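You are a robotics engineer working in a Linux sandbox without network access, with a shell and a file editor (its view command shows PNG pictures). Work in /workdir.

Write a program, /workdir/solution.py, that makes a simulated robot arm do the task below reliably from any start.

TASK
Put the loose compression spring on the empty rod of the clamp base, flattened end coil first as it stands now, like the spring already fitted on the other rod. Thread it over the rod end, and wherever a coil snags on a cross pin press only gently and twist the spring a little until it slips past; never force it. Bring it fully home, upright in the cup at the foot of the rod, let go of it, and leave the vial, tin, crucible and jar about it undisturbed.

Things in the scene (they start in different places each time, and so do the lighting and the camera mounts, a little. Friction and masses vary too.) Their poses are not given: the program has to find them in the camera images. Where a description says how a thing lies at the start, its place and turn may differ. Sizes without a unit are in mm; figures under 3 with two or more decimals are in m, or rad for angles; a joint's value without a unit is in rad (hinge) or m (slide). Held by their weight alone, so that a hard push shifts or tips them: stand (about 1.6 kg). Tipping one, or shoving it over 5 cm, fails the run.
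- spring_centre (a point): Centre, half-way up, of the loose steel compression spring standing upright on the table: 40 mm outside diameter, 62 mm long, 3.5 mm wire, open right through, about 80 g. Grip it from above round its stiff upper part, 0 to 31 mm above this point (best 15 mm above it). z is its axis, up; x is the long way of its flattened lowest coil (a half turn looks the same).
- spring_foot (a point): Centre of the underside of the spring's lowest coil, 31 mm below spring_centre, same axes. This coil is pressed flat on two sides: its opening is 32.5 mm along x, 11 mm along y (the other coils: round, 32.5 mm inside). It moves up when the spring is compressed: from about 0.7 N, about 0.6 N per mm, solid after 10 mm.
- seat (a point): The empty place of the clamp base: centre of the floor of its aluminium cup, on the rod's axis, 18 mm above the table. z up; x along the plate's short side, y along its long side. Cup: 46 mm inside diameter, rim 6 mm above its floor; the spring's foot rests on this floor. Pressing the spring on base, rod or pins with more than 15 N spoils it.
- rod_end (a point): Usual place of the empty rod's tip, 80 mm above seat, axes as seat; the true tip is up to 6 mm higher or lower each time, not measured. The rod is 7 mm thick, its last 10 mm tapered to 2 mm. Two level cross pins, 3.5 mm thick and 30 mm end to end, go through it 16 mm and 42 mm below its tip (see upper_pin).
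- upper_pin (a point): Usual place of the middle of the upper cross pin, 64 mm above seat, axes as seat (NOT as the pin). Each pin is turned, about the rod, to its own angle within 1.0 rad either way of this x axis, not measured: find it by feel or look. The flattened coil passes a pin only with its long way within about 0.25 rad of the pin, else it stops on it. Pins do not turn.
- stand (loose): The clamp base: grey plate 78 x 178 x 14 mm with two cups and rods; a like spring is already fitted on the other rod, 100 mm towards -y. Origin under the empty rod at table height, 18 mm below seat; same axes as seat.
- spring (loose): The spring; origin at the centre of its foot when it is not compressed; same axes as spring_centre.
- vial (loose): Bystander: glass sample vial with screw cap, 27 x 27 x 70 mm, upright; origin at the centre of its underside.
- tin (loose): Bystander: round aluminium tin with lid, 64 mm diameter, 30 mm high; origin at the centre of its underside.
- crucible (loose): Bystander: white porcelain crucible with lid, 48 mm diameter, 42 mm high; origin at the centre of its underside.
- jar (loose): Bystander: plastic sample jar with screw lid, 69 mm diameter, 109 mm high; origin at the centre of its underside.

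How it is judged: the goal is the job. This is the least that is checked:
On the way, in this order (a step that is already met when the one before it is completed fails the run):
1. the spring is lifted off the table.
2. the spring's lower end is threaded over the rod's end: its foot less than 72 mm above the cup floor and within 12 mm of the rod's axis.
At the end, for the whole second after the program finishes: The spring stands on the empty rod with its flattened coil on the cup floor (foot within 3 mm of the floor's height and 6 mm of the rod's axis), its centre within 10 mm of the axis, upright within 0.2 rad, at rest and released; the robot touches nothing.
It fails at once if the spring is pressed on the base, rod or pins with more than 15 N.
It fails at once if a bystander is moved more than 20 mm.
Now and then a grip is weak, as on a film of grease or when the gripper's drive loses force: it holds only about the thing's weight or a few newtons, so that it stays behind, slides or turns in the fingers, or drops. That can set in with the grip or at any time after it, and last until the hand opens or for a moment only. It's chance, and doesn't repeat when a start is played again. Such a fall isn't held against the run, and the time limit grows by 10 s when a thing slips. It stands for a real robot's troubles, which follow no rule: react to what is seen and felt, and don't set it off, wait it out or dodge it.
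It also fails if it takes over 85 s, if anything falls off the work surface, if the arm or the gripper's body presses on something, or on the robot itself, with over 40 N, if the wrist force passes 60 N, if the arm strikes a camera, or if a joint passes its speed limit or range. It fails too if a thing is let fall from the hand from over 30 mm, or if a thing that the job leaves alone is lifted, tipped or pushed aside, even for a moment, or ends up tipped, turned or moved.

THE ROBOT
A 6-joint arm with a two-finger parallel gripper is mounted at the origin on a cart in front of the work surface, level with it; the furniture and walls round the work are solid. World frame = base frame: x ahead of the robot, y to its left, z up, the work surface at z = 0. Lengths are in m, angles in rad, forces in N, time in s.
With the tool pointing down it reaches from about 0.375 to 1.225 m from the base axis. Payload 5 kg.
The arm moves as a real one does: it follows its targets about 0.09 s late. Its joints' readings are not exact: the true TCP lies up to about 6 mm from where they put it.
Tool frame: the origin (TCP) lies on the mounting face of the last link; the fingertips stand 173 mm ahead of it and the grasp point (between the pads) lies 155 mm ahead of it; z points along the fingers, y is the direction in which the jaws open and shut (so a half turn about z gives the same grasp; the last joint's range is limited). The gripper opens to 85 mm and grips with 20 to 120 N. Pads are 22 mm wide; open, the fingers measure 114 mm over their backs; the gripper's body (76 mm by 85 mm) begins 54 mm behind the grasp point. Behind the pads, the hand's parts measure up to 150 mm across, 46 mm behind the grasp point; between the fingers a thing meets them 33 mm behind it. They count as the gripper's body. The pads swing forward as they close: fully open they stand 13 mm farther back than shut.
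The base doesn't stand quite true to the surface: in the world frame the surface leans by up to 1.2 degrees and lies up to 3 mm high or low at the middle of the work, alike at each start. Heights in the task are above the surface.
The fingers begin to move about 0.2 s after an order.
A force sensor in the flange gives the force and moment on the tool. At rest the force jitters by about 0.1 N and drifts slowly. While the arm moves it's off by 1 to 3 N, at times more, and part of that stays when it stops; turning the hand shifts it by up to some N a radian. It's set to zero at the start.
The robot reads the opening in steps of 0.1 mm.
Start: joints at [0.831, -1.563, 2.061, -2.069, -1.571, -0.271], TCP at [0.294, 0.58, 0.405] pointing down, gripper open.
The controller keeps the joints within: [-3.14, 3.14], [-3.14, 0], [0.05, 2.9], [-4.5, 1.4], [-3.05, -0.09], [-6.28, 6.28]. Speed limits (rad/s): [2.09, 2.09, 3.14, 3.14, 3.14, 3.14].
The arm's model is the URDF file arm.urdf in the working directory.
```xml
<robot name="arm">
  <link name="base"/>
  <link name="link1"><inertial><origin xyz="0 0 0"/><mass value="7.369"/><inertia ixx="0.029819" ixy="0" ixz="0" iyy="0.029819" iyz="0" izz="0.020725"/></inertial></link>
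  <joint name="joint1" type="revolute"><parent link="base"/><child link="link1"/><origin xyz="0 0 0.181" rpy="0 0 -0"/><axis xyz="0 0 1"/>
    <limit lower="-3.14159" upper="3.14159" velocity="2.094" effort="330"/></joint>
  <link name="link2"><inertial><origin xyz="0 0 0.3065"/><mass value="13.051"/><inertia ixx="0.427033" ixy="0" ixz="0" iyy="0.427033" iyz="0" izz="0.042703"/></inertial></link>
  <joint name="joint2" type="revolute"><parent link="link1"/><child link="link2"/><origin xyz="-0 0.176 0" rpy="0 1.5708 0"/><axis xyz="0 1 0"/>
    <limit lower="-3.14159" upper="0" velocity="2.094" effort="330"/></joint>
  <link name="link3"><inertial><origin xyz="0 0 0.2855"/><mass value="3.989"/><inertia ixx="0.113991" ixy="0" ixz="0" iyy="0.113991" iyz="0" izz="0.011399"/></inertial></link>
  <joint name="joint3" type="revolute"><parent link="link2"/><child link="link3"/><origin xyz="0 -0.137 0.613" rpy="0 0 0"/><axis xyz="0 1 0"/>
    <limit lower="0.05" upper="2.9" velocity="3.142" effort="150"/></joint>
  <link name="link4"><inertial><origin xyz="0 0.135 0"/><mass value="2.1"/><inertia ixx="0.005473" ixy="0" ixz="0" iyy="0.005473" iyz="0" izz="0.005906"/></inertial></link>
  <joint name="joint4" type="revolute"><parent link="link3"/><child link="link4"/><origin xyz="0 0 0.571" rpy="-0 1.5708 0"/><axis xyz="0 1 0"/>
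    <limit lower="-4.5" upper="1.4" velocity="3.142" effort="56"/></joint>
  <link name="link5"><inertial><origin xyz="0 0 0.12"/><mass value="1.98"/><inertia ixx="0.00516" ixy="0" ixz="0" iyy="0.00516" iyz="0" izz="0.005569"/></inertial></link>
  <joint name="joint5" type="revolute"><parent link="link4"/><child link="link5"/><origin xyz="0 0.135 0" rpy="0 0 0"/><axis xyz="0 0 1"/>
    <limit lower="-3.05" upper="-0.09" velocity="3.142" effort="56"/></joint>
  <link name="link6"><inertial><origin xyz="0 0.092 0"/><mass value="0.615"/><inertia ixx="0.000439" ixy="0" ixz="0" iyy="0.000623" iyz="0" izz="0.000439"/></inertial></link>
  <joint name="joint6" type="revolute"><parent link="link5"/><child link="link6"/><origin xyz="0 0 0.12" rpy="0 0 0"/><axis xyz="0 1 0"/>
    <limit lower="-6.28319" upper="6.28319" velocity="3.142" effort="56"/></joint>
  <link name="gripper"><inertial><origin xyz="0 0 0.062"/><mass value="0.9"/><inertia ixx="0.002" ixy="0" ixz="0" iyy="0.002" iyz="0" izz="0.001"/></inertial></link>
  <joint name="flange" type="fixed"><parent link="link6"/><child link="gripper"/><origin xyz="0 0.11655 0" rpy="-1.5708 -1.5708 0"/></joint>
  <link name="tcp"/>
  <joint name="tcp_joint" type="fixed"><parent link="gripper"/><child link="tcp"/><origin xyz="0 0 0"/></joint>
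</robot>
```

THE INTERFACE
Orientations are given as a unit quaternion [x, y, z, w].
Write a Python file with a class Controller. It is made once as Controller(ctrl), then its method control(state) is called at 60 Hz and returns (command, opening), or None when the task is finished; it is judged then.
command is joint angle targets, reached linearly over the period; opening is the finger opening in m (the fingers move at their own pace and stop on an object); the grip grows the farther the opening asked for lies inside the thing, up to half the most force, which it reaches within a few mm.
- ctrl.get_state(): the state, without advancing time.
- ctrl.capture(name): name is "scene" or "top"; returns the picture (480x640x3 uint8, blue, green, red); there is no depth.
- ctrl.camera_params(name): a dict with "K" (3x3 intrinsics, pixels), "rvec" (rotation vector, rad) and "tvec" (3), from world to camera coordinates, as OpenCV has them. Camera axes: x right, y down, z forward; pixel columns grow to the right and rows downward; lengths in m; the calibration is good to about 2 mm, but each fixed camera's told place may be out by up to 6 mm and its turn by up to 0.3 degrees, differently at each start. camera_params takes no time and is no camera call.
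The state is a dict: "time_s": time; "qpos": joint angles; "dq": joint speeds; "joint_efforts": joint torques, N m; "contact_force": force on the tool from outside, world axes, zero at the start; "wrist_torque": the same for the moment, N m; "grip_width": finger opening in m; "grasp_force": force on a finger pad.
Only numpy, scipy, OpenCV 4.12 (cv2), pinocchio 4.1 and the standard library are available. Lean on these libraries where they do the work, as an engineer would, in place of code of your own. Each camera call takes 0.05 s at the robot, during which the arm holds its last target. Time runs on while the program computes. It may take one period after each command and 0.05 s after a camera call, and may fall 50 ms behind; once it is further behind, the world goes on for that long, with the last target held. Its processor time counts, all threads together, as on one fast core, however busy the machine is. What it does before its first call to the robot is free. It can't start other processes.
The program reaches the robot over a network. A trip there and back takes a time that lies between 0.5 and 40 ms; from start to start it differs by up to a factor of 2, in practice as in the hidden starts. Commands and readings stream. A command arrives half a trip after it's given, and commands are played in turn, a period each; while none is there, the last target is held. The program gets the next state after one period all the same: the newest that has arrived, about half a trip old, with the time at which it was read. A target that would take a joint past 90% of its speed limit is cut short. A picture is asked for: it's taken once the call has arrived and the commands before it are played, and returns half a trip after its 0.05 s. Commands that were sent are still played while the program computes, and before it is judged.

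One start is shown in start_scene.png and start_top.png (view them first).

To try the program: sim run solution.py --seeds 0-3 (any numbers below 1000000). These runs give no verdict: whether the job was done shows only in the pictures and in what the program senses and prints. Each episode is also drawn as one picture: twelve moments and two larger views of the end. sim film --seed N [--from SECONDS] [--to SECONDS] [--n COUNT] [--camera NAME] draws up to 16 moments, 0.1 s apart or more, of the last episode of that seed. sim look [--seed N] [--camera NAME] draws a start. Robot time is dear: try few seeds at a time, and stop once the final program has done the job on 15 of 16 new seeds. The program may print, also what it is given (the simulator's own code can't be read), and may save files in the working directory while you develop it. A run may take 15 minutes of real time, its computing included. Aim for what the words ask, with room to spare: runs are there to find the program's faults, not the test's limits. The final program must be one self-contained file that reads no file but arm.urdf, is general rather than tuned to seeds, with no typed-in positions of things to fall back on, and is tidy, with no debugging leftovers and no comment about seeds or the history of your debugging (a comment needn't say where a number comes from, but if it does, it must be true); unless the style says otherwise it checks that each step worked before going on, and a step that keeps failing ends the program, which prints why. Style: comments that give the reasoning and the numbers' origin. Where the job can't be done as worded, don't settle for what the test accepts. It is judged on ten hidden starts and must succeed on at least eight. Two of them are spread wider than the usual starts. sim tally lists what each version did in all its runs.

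View /workdir/start_scene.png

View /workdir/start_top.png

```bash
cd /workdir; ls -la; sim --help; sim run --help; sim look --help; sim film --help; nproc; python3 -V
```

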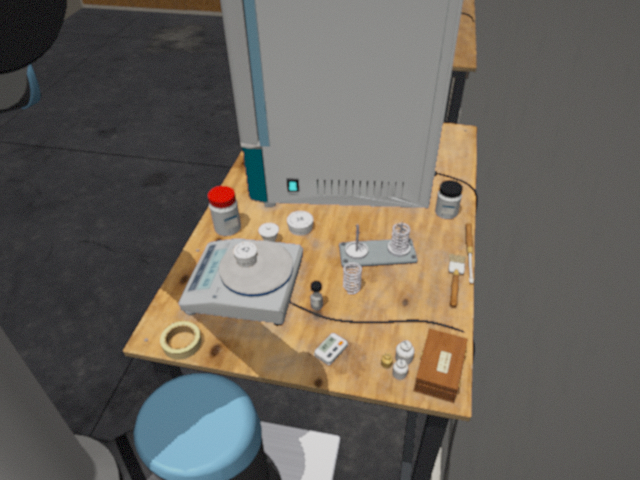

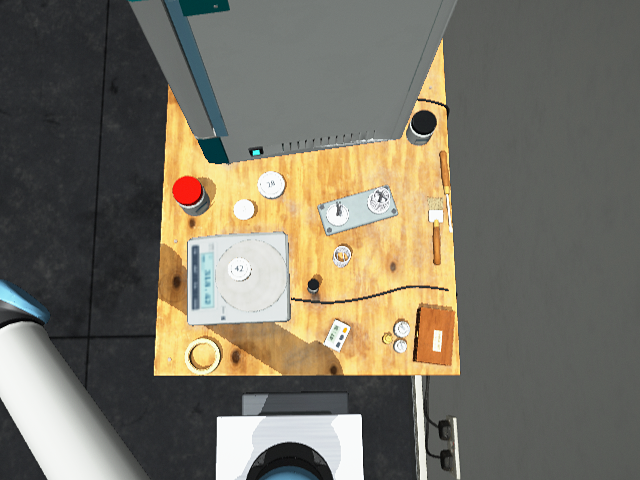

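```text
total 868
drwxr-xr-x  3 agent agent   4096 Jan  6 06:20 .
drwxr-xr-x 23 root  root    4096 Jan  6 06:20 ..
-rw-r--r--  1 agent agent   2856 Jan  1  1970 arm.urdf
drwxr-xr-x  2 agent agent   4096 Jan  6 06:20 pics
-rw-r--r--  1 agent agent 462397 Jan  1  1970 start_scene.png
-rw-r--r--  1 agent agent 408979 Jan  1  1970 start_top.png
usage: sim [-h] {run,look,film,tally} ...

positional arguments:
  {run,look,film,tally}

options:
  -h, --help            show this help message and exit
usage: sim run [-h] [--seeds SEEDS] [--film] program

positional arguments:
  program

options:
  -h, --help     show this help message and exit
  --seeds SEEDS
  --film
usage: sim look [-h] [--seed SEED] [--camera CAMERA]

options:
  -h, --help       show this help message and exit
  --seed SEED
  --camera CAMERA
usage: sim film [-h] [--seed SEED] [--from START] [--to STOP] [--n N]
                [--camera CAMERA]

options:
  -h, --help       show this help message and exit
  --seed SEED
  --from START
  --to STOP
  --n N
  --camera CAMERA
4
Python 3.13.15
```

```bash
cd /workdir; mkdir -p data; cat > grab.py <<'E'
import numpy as np, cv2, pickle, os, time
class Controller:
    def __init__(s, ctrl): s.c=ctrl
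    def control(s, st):
        d={'st':st}
        for n in ('scene','top'):
            d[n]=[s.c.capture(n) for _ in range(3)]; d[n+'_p']=s.c.camera_params(n)
        k=len([f for f in os.listdir('data') if f.startswith('g')])
        fn='data/g%d.pkl'%time.time_ns()
        pickle.dump(d,open(fn,'wb')); print(fn, st, d['scene_p'], d['top_p'])
        return None
E
time sim run grab.py --seeds 0-11; ls -la data pics; sim tally
```

```text
seed 0: ran (1.9 s, 0.17 s of it while the program computed)
  peaks (forces smoothed over 0.04 s; joint_speed as a share of its limit): {'wrist_N': 0.03, 'joint_speed': 0.0}
  printed:
    data/g1799216528404760698.pkl {'time_s': 0.0, 'qpos': array([ 0.83099109, -1.56330486,  2.0612168 , -2.0687966 , -1.57079972,
           -0.27102327]), 'dq': array([ 0.00105257, -0.00056871, -0.00151101, -0.00145836, -0.00036383,
           -0.00032552]), 'joint_efforts': array([-6.40985122e-01, -4.04413636e+01, -4.19160763e+01, -4.17173120e+00,
            1.96934467e-03,  5.87594747e-03]), 'contact_force': array([0., 0., 0.]), 'wrist_torque': array([-5.34848325e-05, -7.52548680e-04,  4.55224523e-04]), 'grasp_force': 0.0, 'grip_width': 0.085436} {'K': array([[521.58305136,   0.        , 319.74448696],
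           [  0.        , 521.58305136, 251.23543049],
           [  0.        ,   0.        ,   1.        ]]), 'rvec': array([ 1.90635995, -1.54850949,  0.62286181]), 'tvec': array([-0.1506946 ,  0.40313864,  0.8341226 ])} {'K': array([[602.58431723,   0.        , 306.43688692],
           [  0.        , 602.58431723, 235.90871949],
           [  0.        ,   0.        ,   1.        ]]), 'rvec': array([ 2.12242505, -2.12789574,  0.22803129]), 'tvec': array([-0.01477863,  0.5394296 ,  1.3053009 ])}
seed 1: ran (1.71 s)
  peaks (forces smoothed over 0.04 s; joint_speed as a share of its limit): {'wrist_N': 0.03, 'joint_speed': 0.0}
  printed:
    data/g1799216532037957760.pkl {'time_s': 0.0, 'qpos': array([ 0.83100192, -1.56329493,  2.06120169, -2.06880738, -1.57079666,
           -0.27099462]), 'dq': array([-0.00031174,  0.00039303, -0.00122003, -0.00071937,  0.00343261,
            0.00139592]), 'joint_efforts': array([-6.37819571e-01, -4.04605057e+01, -4.19088514e+01, -4.16956334e+00,
            1.81002843e-02,  1.36306799e-02]), 'contact_force': array([0., 0., 0.]), 'wrist_torque': array([0.00872247, 0.00581464, 0.00328672]), 'grasp_force': 0.0, 'grip_width': 0.085436} {'K': array([[521.58305136,   0.        , 319.74448696],
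           [  0.        , 521.58305136, 251.23543049],
           [  0.        ,   0.        ,   1.        ]]), 'rvec': array([ 1.92641895, -1.51031469,  0.63930674]), 'tvec': array([-0.14558911,  0.42354111,  0.81747932])} {'K': array([[602.58431723,   0.        , 306.43688692],
           [  0.        , 602.58431723, 235.90871949],
           [  0.        ,   0.        ,   1.        ]]), 'rvec': array([ 2.12150659, -2.15839192,  0.20735377]), 'tvec': array([-0.02460435,  0.50701542,  1.31347415])}
seed 2: ran (1.89 s, 0.13 s of it while the program computed)
  peaks (forces smoothed over 0.04 s; joint_speed as a share of its limit): {'wrist_N': 0.03, 'joint_speed': 0.0}
  printed:
    data/g1799216532928440826.pkl {'time_s': 0.0, 'qpos': array([ 0.8310165 , -1.56329456,  2.06120866, -2.06879761, -1.57080844,
           -0.27098593]), 'dq': array([-5.57763432e-04, -8.38746596e-04,  1.71929744e-03,  7.45709652e-05,
            2.47664825e-03, -1.77620512e-03]), 'joint_efforts': array([-6.40932681e-01, -4.04733732e+01, -4.19166467e+01, -4.17202221e+00,
            3.29391121e-03, -1.04782899e-02]), 'contact_force': array([0., 0., 0.]), 'wrist_torque': array([-0.0001339 ,  0.00126718,  0.00095558]), 'grasp_force': 0.0, 'grip_width': 0.085436} {'K': array([[521.58305136,   0.        , 319.74448696],
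           [  0.        , 521.58305136, 251.23543049],
           [  0.        ,   0.        ,   1.        ]]), 'rvec': array([ 1.93488801, -1.51834471,  0.63894942]), 'tvec': array([-0.16376117,  0.40213017,  0.84269687])} {'K': array([[602.58431723,   0.        , 306.43688692],
           [  0.        , 602.58431723, 235.90871949],
           [  0.        ,   0.        ,   1.        ]]), 'rvec': array([ 2.09955135, -2.15007356,  0.21557808]), 'tvec': array([-0.01563428,  0.52461519,  1.33485552])}
seed 3: ran (1.77 s, 0.05 s of it while the program computed)
  peaks (forces smoothed over 0.04 s; joint_speed as a share of its limit): {'wrist_N': 0.03, 'joint_speed': 0.0}
  printed:
    data/g1799216528241828984.pkl {'time_s': 0.0, 'qpos': array([ 0.831006  , -1.56329651,  2.06119784, -2.06879884, -1.57078208,
           -0.27100033]), 'dq': array([-0.00088267,  0.00103099,  0.00068061,  0.0004673 ,  0.00089146,
           -0.0013129 ]), 'joint_efforts': array([-6.53150417e-01, -4.04949919e+01, -4.19199354e+01, -4.15564510e+00,
            1.01823794e-02, -2.05650234e-03]), 'contact_force': array([0., 0., 0.]), 'wrist_torque': array([-0.00686671,  0.00107552,  0.00523467]), 'grasp_force': 0.0, 'grip_width': 0.085436} {'K': array([[521.58305136,   0.        , 319.74448696],
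           [  0.        , 521.58305136, 251.23543049],
           [  0.        ,   0.        ,   1.        ]]), 'rvec': array([ 1.96763623, -1.47070004,  0.64496146]), 'tvec': array([-0.16001874,  0.41102697,  0.83731275])} {'K': array([[602.58431723,   0.        , 306.43688692],
           [  0.        , 602.58431723, 235.90871949],
           [  0.        ,   0.        ,   1.        ]]), 'rvec': array([ 2.12021341, -2.14435251,  0.20437739]), 'tvec': array([-0.02262865,  0.52194156,  1.33327756])}
seed 4: ran (1.97 s, 0.17 s of it while the program computed)
  peaks (forces smoothed over 0.04 s; joint_speed as a share of its limit): {'wrist_N': 0.03, 'joint_speed': 0.0}
  printed:
    data/g1799216563319543127.pkl {'time_s': 0.0, 'qpos': array([ 0.83100447, -1.56329447,  2.0612056 , -2.06879015, -1.5707944 ,
           -0.27100107]), 'dq': array([-1.49618328e-04,  5.12430281e-04, -9.64634104e-05, -1.51789461e-03,
            3.70618664e-04,  1.43775584e-04]), 'joint_efforts': array([-6.43478456e-01, -4.04846994e+01, -4.19200008e+01, -4.16623334e+00,
           -9.76093832e-03, -7.95127239e-03]), 'contact_force': array([0., 0., 0.]), 'wrist_torque': array([ 0.0012181 , -0.00227825,  0.01066112]), 'grasp_force': 0.0, 'grip_width': 0.085436} {'K': array([[521.58305136,   0.        , 319.74448696],
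           [  0.        , 521.58305136, 251.23543049],
           [  0.        ,   0.        ,   1.        ]]), 'rvec': array([ 1.94200583, -1.53715021,  0.63778945]), 'tvec': array([-0.15214925,  0.41581187,  0.84368802])} {'K': array([[602.58431723,   0.        , 306.43688692],
           [  0.        , 602.58431723, 235.90871949],
           [  0.        ,   0.        ,   1.        ]]), 'rvec': array([ 2.04740139, -2.19810115,  0.23096157]), 'tvec': array([6.50537370e-05, 5.43131795e-01, 1.29603018e+00])}
seed 5: ran (1.82 s, 0.11 s of it while the program computed)
  peaks (forces smoothed over 0.04 s; joint_speed as a share of its limit): {'wrist_N': 0.03, 'joint_speed': 0.0}
  printed:
    data/g1799216566623417725.pkl {'time_s': 0.0, 'qpos': array([ 0.83100681, -1.56330596,  2.06120279, -2.06881536, -1.57079234,
           -0.27101468]), 'dq': array([ 0.0006021 ,  0.0021274 , -0.00049714, -0.00239814,  0.00188926,
           -0.00035654]), 'joint_efforts': array([-6.42034539e-01, -4.05114538e+01, -4.19346220e+01, -4.15950516e+00,
           -1.36788690e-02,  6.83299237e-03]), 'contact_force': array([0., 0., 0.]), 'wrist_torque': array([-0.01026016, -0.00360861, -0.00087533]), 'grasp_force': 0.0, 'grip_width': 0.085436} {'K': array([[521.58305136,   0.        , 319.74448696],
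           [  0.        , 521.58305136, 251.23543049],
           [  0.        ,   0.        ,   1.        ]]), 'rvec': array([ 1.89683238, -1.51825155,  0.65600758]), 'tvec': array([-0.13593792,  0.43653436,  0.8113396 ])} {'K': array([[602.58431723,   0.        , 306.43688692],
           [  0.        , 602.58431723, 235.90871949],
           [  0.        ,   0.        ,   1.        ]]), 'rvec': array([ 2.08320415, -2.15763673,  0.234334  ]), 'tvec': array([-0.01321695,  0.53095426,  1.32812415])}
seed 6: ran (1.72 s)
  peaks (forces smoothed over 0.04 s; joint_speed as a share of its limit): {'wrist_N': 0.03, 'joint_speed': 0.0}
  printed:
    data/g1799216585734081931.pkl {'time_s': 0.0, 'qpos': array([ 0.83099012, -1.56330774,  2.0612024 , -2.06880349, -1.57081204,
           -0.2709878 ]), 'dq': array([-0.00100054,  0.00174622,  0.00061005, -0.00167367,  0.00064916,
            0.00029096]), 'joint_efforts': array([-6.48017686e-01, -4.04862401e+01, -4.19176126e+01, -4.15255352e+00,
            1.72643878e-02,  6.56436202e-03]), 'contact_force': array([0., 0., 0.]), 'wrist_torque': array([ 0.00126904, -0.00686626,  0.00473454]), 'grasp_force': 0.0, 'grip_width': 0.085436} {'K': array([[521.58305136,   0.        , 319.74448696],
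           [  0.        , 521.58305136, 251.23543049],
           [  0.        ,   0.        ,   1.        ]]), 'rvec': array([ 1.91128926, -1.54351025,  0.6333214 ]), 'tvec': array([-0.13432392,  0.43809387,  0.83311705])} {'K': array([[602.58431723,   0.        , 306.43688692],
           [  0.        , 602.58431723, 235.90871949],
           [  0.        ,   0.        ,   1.        ]]), 'rvec': array([ 2.15479384, -2.10163446,  0.2138691 ]), 'tvec': array([-0.05071356,  0.51555347,  1.33610549])}
seed 7: ran (1.74 s)
  peaks (forces smoothed over 0.04 s; joint_speed as a share of its limit): {'wrist_N': 0.03, 'joint_speed': 0.0}
  printed:
    data/g1799216591863623001.pkl {'time_s': 0.0, 'qpos': array([ 0.83099408, -1.5632941 ,  2.06120009, -2.06881952, -1.57079431,
           -0.27101117]), 'dq': array([-0.00072072,  0.00011977,  0.00056894, -0.00045958,  0.00291712,
           -0.00146593]), 'joint_efforts': array([-6.43857499e-01, -4.04697819e+01, -4.19294444e+01, -4.13863211e+00,
           -7.89137954e-03, -2.02638856e-02]), 'contact_force': array([0., 0., 0.]), 'wrist_torque': array([ 0.00809137, -0.00282031, -0.0074708 ]), 'grasp_force': 0.0, 'grip_width': 0.085436} {'K': array([[521.58305136,   0.        , 319.74448696],
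           [  0.        , 521.58305136, 251.23543049],
           [  0.        ,   0.        ,   1.        ]]), 'rvec': array([ 1.88334692, -1.52696152,  0.66285777]), 'tvec': array([-0.15354806,  0.42325159,  0.82320323])} {'K': array([[602.58431723,   0.        , 306.43688692],
           [  0.        , 602.58431723, 235.90871949],
           [  0.        ,   0.        ,   1.        ]]), 'rvec': array([ 2.13234472, -2.15690005,  0.23906667]), 'tvec': array([-0.04572531,  0.51843049,  1.30508941])}
seed 8: ran (1.81 s, 0.08 s of it while the program computed)
  peaks (forces smoothed over 0.04 s; joint_speed as a share of its limit): {'wrist_N': 0.03, 'joint_speed': 0.0}
  printed:
    data/g1799216601255645786.pkl {'time_s': 0.0, 'qpos': array([ 0.8310026 , -1.56330155,  2.06118309, -2.06879151, -1.57078689,
           -0.27098441]), 'dq': array([-0.00061589,  0.00068442,  0.00055833, -0.00061042,  0.00132085,
            0.00015578]), 'joint_efforts': array([-6.46051584e-01, -4.04979794e+01, -4.19415929e+01, -4.13907551e+00,
           -1.15689151e-02, -5.09405182e-03]), 'contact_force': array([0., 0., 0.]), 'wrist_torque': array([-0.00769184,  0.00269385,  0.00163341]), 'grasp_force': 0.0, 'grip_width': 0.085436} {'K': array([[521.58305136,   0.        , 319.74448696],
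           [  0.        , 521.58305136, 251.23543049],
           [  0.        ,   0.        ,   1.        ]]), 'rvec': array([ 1.9182105 , -1.50612834,  0.67646413]), 'tvec': array([-0.158287  ,  0.42964376,  0.84040017])} {'K': array([[602.58431723,   0.        , 306.43688692],
           [  0.        , 602.58431723, 235.90871949],
           [  0.        ,   0.        ,   1.        ]]), 'rvec': array([ 2.01797362, -2.21735496,  0.24344416]), 'tvec': array([0.01078771, 0.53347124, 1.3181609 ])}
seed 9: ran (1.71 s)
  peaks (forces smoothed over 0.04 s; joint_speed as a share of its limit): {'wrist_N': 0.03, 'joint_speed': 0.0}
  printed:
    data/g1799216605928256062.pkl {'time_s': 0.0, 'qpos': array([ 0.83101564, -1.56331021,  2.06121963, -2.06877828, -1.5708115 ,
           -0.27099314]), 'dq': array([-0.00134325, -0.00057912, -0.00011641, -0.00076125,  0.00161848,
           -0.00126865]), 'joint_efforts': array([-6.53097963e-01, -4.04767261e+01, -4.19161032e+01, -4.17934010e+00,
           -1.10493809e-02,  1.91760135e-02]), 'contact_force': array([0., 0., 0.]), 'wrist_torque': array([ 0.00166346, -0.00412212, -0.00390037]), 'grasp_force': 0.0, 'grip_width': 0.085436} {'K': array([[521.58305136,   0.        , 319.74448696],
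           [  0.        , 521.58305136, 251.23543049],
           [  0.        ,   0.        ,   1.        ]]), 'rvec': array([ 1.89193273, -1.56192462,  0.66146948]), 'tvec': array([-0.14171255,  0.41706372,  0.82208497])} {'K': array([[602.58431723,   0.        , 306.43688692],
           [  0.        , 602.58431723, 235.90871949],
           [  0.        ,   0.        ,   1.        ]]), 'rvec': array([ 2.1956618 , -2.03426098,  0.23043452]), 'tvec': array([-0.05302673,  0.52921008,  1.32458902])}
seed 10: ran (1.82 s, 0.07 s of it while the program computed)
  peaks (forces smoothed over 0.04 s; joint_speed as a share of its limit): {'wrist_N': 0.03, 'joint_speed': 0.0}
  printed:
    data/g1799216611136373397.pkl {'time_s': 0.0, 'qpos': array([ 0.83100178, -1.56328366,  2.06120264, -2.068791  , -1.57079129,
           -0.2710093 ]), 'dq': array([ 0.00070613,  0.00062934,  0.0016892 , -0.00130207,  0.00177396,
           -0.00023061]), 'joint_efforts': array([-6.52668020e-01, -4.04907029e+01, -4.19308812e+01, -4.15315699e+00,
            2.20542449e-02,  6.26031318e-04]), 'contact_force': array([0., 0., 0.]), 'wrist_torque': array([-0.00722307,  0.00465055,  0.00396785]), 'grasp_force': 0.0, 'grip_width': 0.085436} {'K': array([[521.58305136,   0.        , 319.74448696],
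           [  0.        , 521.58305136, 251.23543049],
           [  0.        ,   0.        ,   1.        ]]), 'rvec': array([ 1.92980409, -1.50004833,  0.67346428]), 'tvec': array([-0.15754755,  0.40967195,  0.82719317])} {'K': array([[602.58431723,   0.        , 306.43688692],
           [  0.        , 602.58431723, 235.90871949],
           [  0.        ,   0.        ,   1.        ]]), 'rvec': array([ 1.9980223 , -2.25215171,  0.22352616]), 'tvec': array([0.01356303, 0.5266251 , 1.33615491])}
seed 11: ran (1.72 s)
  peaks (forces smoothed over 0.04 s; joint_speed as a share of its limit): {'wrist_N': 0.03, 'joint_speed': 0.0}
  printed:
    data/g1799216616051137010.pkl {'time_s': 0.0, 'qpos': array([ 0.83101502, -1.5632986 ,  2.06118739, -2.06882624, -1.57079103,
           -0.27098555]), 'dq': array([ 0.0008797 , -0.00047837, -0.00129678, -0.00230226,  0.0009881 ,
           -0.00077269]), 'joint_efforts': array([-6.54051292e-01, -4.04914662e+01, -4.19397399e+01, -4.14057159e+00,
            9.11305166e-03, -3.08277826e-02]), 'contact_force': array([0., 0., 0.]), 'wrist_torque': array([ 0.00472645, -0.0087356 , -0.0078017 ]), 'grasp_force': 0.0, 'grip_width': 0.085436} {'K': array([[521.58305136,   0.        , 319.74448696],
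           [  0.        , 521.58305136, 251.23543049],
           [  0.        ,   0.        ,   1.        ]]), 'rvec': array([ 1.95713939, -1.49353539,  0.64605232]), 'tvec': array([-0.14572379,  0.40590689,  0.85336158])} {'K': array([[602.58431723,   0.        , 306.43688692],
           [  0.        , 602.58431723, 235.90871949],
           [  0.        ,   0.        ,   1.        ]]), 'rvec': array([ 2.13458726, -2.09648966,  0.24384098]), 'tvec': array([-0.03560454,  0.53696671,  1.29490858])}
12 run
data:
total 64856
drwxr-xr-x 2 agent agent    4096 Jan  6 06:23 .
drwxr-xr-x 4 agent agent    4096 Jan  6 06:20 ..
-rw-r--r-- 1 agent agent 5531015 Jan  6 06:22 g1799216528241828984.pkl
-rw-r--r-- 1 agent agent 5531015 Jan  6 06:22 g1799216528404760698.pkl
-rw-r--r-- 1 agent agent 5531015 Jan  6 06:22 g1799216532037957760.pkl
-rw-r--r-- 1 agent agent 5531015 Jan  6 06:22 g1799216532928440826.pkl
-rw-r--r-- 1 agent agent 5531015 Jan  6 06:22 g1799216563319543127.pkl
-rw-r--r-- 1 agent agent 5531015 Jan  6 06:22 g1799216566623417725.pkl
-rw-r--r-- 1 agent agent 5531015 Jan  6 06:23 g1799216585734081931.pkl
-rw-r--r-- 1 agent agent 5531015 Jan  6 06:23 g1799216591863623001.pkl
-rw-r--r-- 1 agent agent 5531015 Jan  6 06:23 g1799216601255645786.pkl
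-rw-r--r-- 1 agent agent 5531015 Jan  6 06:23 g1799216605928256062.pkl
-rw-r--r-- 1 agent agent 5531015 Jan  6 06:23 g1799216611136373397.pkl
-rw-r--r-- 1 agent agent 5531015 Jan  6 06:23 g1799216616051137010.pkl

pics:
total 8
drwxr-xr-x 2 agent agent 4096 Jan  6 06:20 .
drwxr-xr-x 4 agent agent 4096 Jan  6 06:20 ..
version 1, grab.py: 12 runs, on seeds 0-11; peak wrist force 0 N, highest fall 0 mm, largest shift of a thing to be left alone 0 mm
The program as it stands hasn't run.

real	2m42.566s
user	0m0.038s
sys	0m0.008s
```

```bash
cd /workdir; cat > common.py <<'E'
import pickle,glob,cv2,numpy as np
fs=sorted(glob.glob('data/g*.pkl')); fs[:4]=[fs[1],fs[2],fs[3],fs[0]]
D=[pickle.load(open(f,'rb')) for f in fs]
E
cat > v1.py <<'E'
from common import *
for n,(x0,y0,x1,y1) in (('top',(150,100,470,380)),('scene',(160,140,480,420))):
    t=[np.mean(d[n],0).astype('uint8')[y0:y1,x0:x1] for d in D]
    im=np.vstack([np.hstack(t[i:i+4]) for i in (0,4,8)])
    cv2.imwrite('m_%s.png'%n,cv2.resize(im,None,fx=1.5,fy=1.5,interpolation=cv2.INTER_CUBIC))
for d in D[:3]:
  for n in('top','scene'):
    p=d[n+'_p'];R=cv2.Rodrigues(p['rvec'])[0];print(n,-R.T@p['tvec'],np.std(d[n][0].astype(float)-d[n][1])/1.41)
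d=D[0]
cv2.imwrite('z.png',np.hstack([cv2.resize(np.mean(d['top'],0).astype('uint8')[170:290,300:420],None,fx=7,fy=7,interpolation=cv2.INTER_CUBIC),cv2.resize(np.mean(d['scene'],0).astype('uint8')[200:320,310:430],None,fx=7,fy=7,interpolation=cv2.INTER_CUBIC)]))
E
python3 v1.py
```

View /workdir/m_top.png

View /workdir/m_scene.png

View /workdir/z.png

```text
top [0.27320089 0.00670987 1.3857595 ] 0.8660124742818878
scene [-0.25946254 -0.22077501  0.87460147] 1.749232768044493
top [ 0.27291853 -0.00404778  1.38144253] 0.8806748793234155
scene [-0.2432592  -0.20235328  0.87677466] 1.8589017320101473
top [ 0.25957677 -0.01113022  1.410603  ] 0.8735068339932437
scene [-0.26401267 -0.22094356  0.88325855] 1.855866536673885
```

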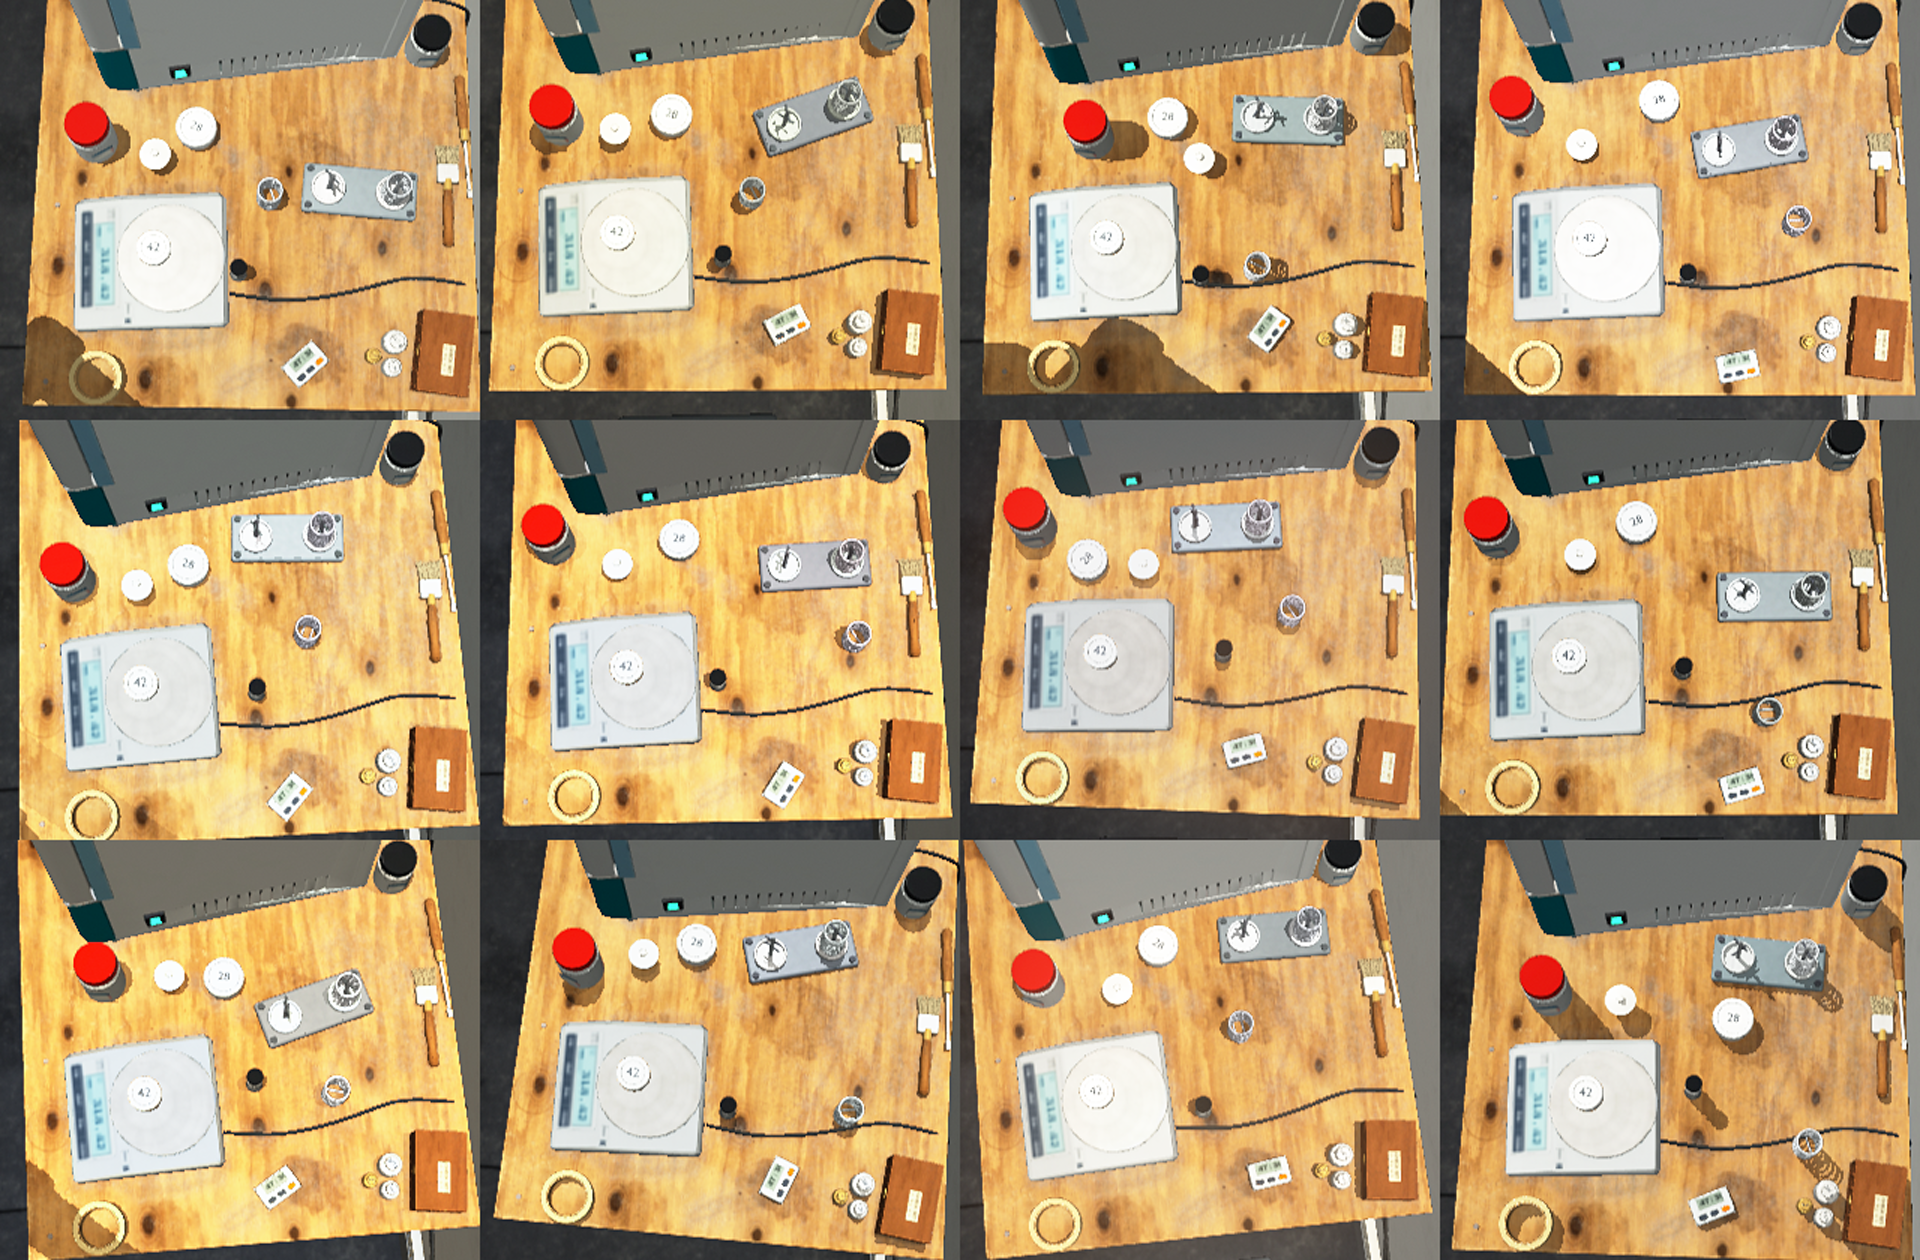

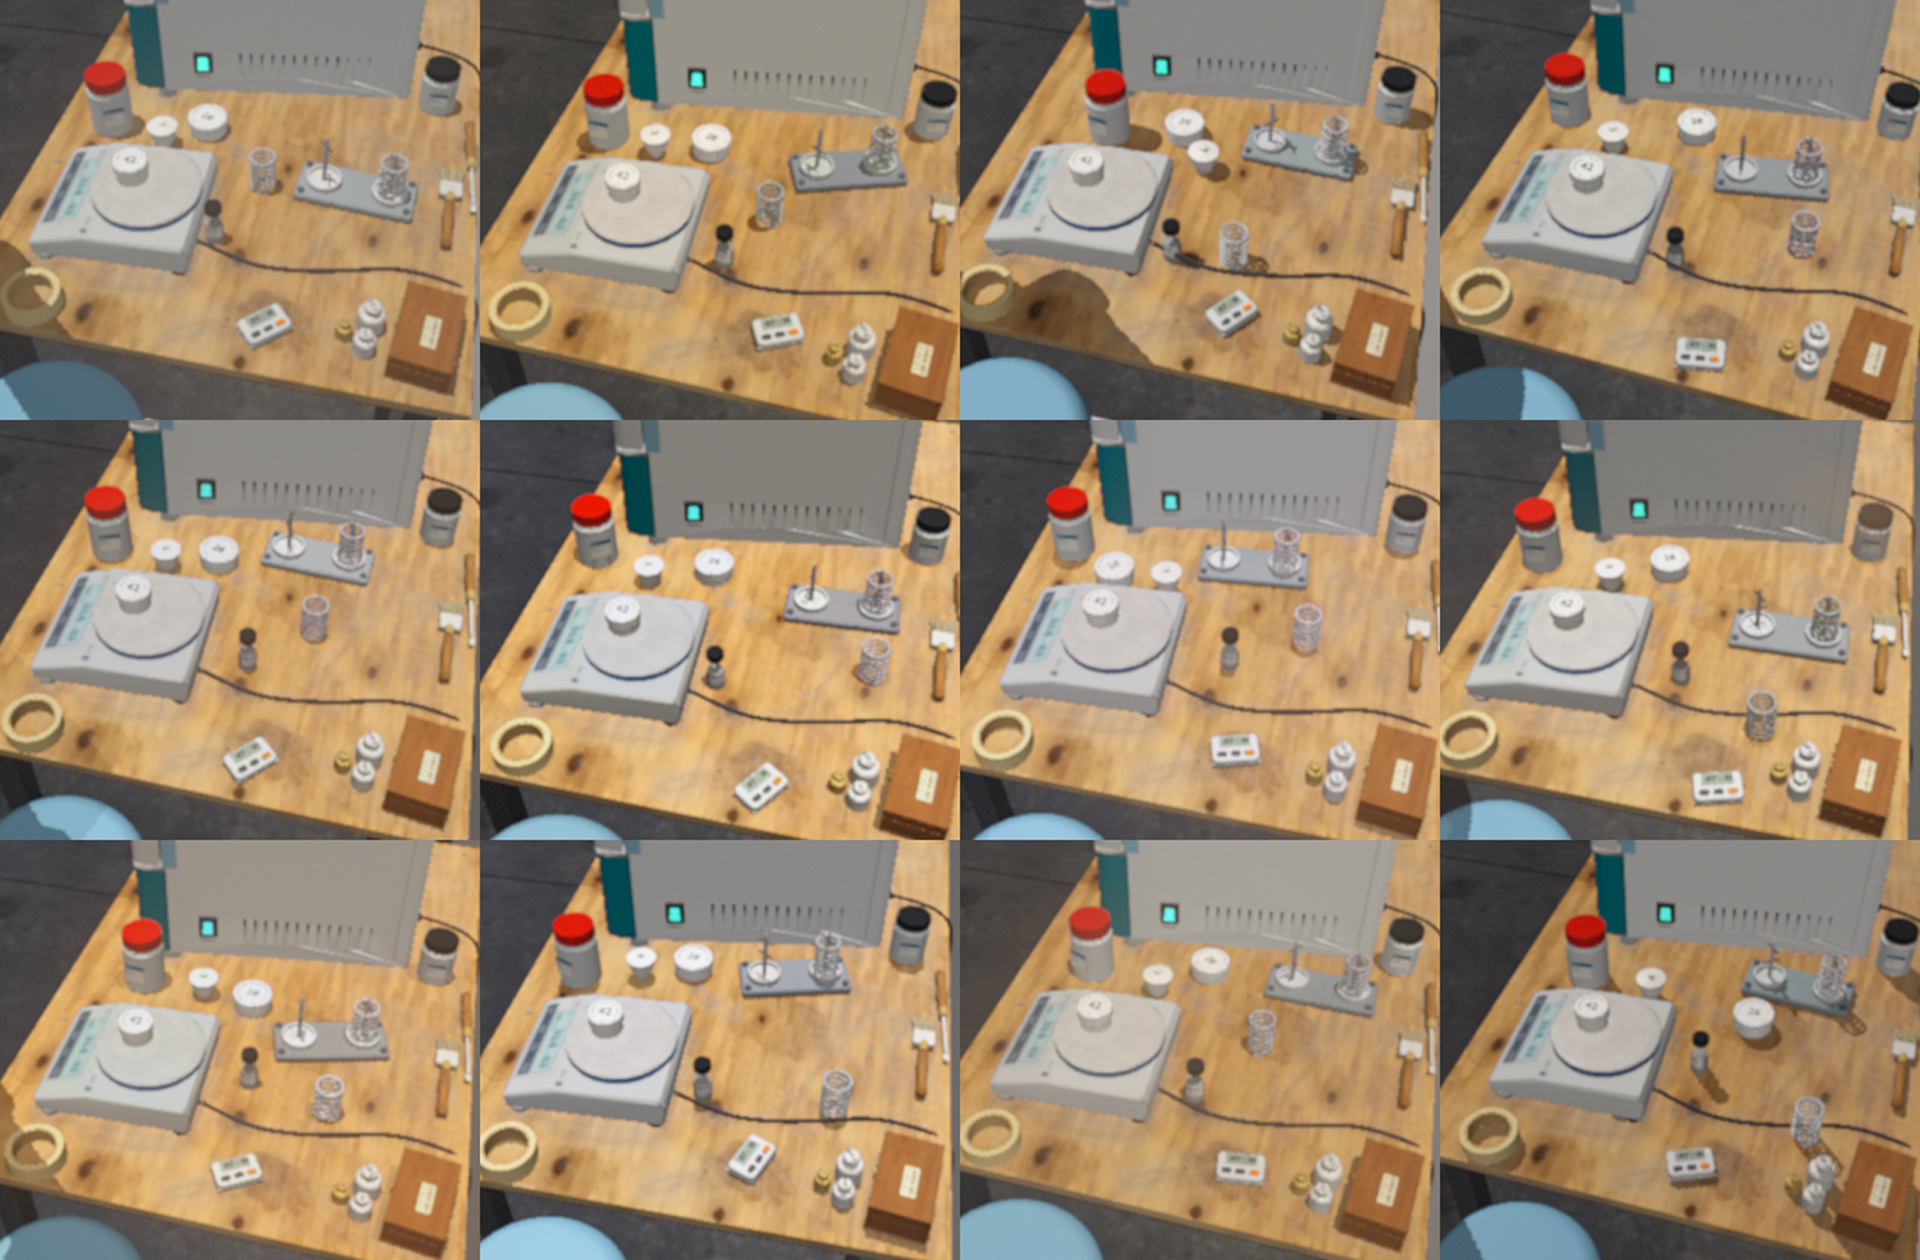

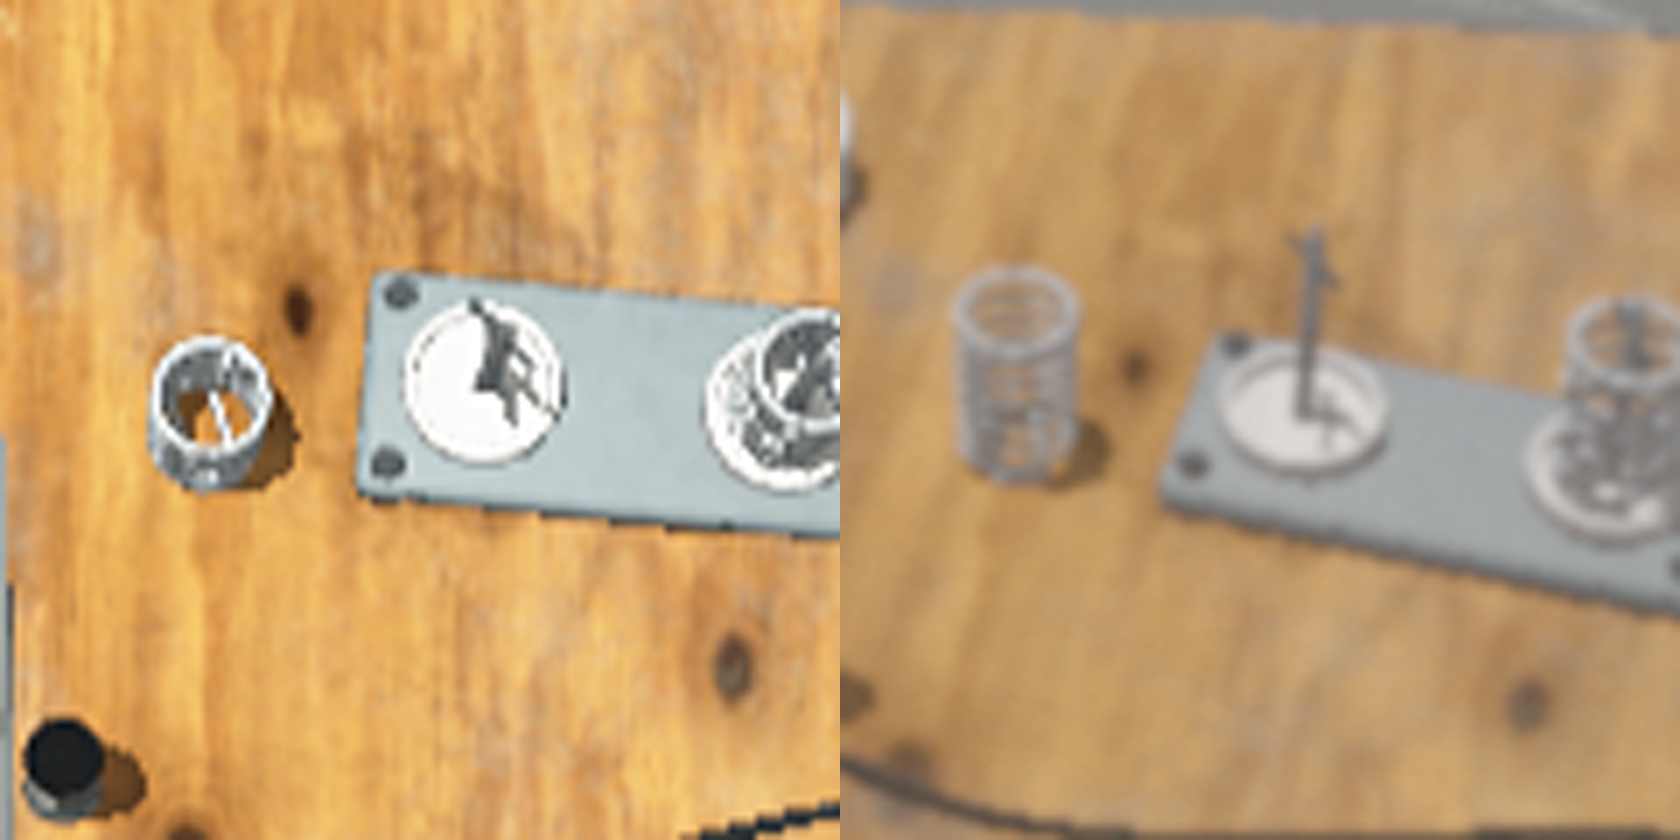

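```bash
cd /workdir; cat > v2.py <<'E'
from common import *
sp=[(271,192),(752,190),(1257,265),(1797,219),(307,630),(857,635),(1291,610),(1767,711),(336,1089),(850,1111),(1240,1024),(1807,1142)]
rd=[(328,185),(783,124),(1257,117),(1718,149),(255,535),(784,565),(1193,526),(1742,595),(285,1015),(770,952),(1242,935),(1738,957)]
for nm,L in(('sp',sp),('rd',rd)):
  t=[]
  for i,(u,v) in enumerate(L):
    u=int(150+(u%480)/1.5);v=int(100+(v%420)/1.5)
    t.append(cv2.resize(np.mean(D[i]['top'],0).astype('uint8')[v-18:v+18,u-18:u+18],None,fx=12,fy=12,interpolation=cv2.INTER_CUBIC))
  cv2.imwrite(nm+'.png',np.vstack([np.hstack(t[i:i+4]) for i in (0,4,8)]))
E
python3 v2.py; sim look --seed 0 --camera foo
```

View /workdir/sp.png

View /workdir/rd.png

```text
refused: cameras: scene, top
```

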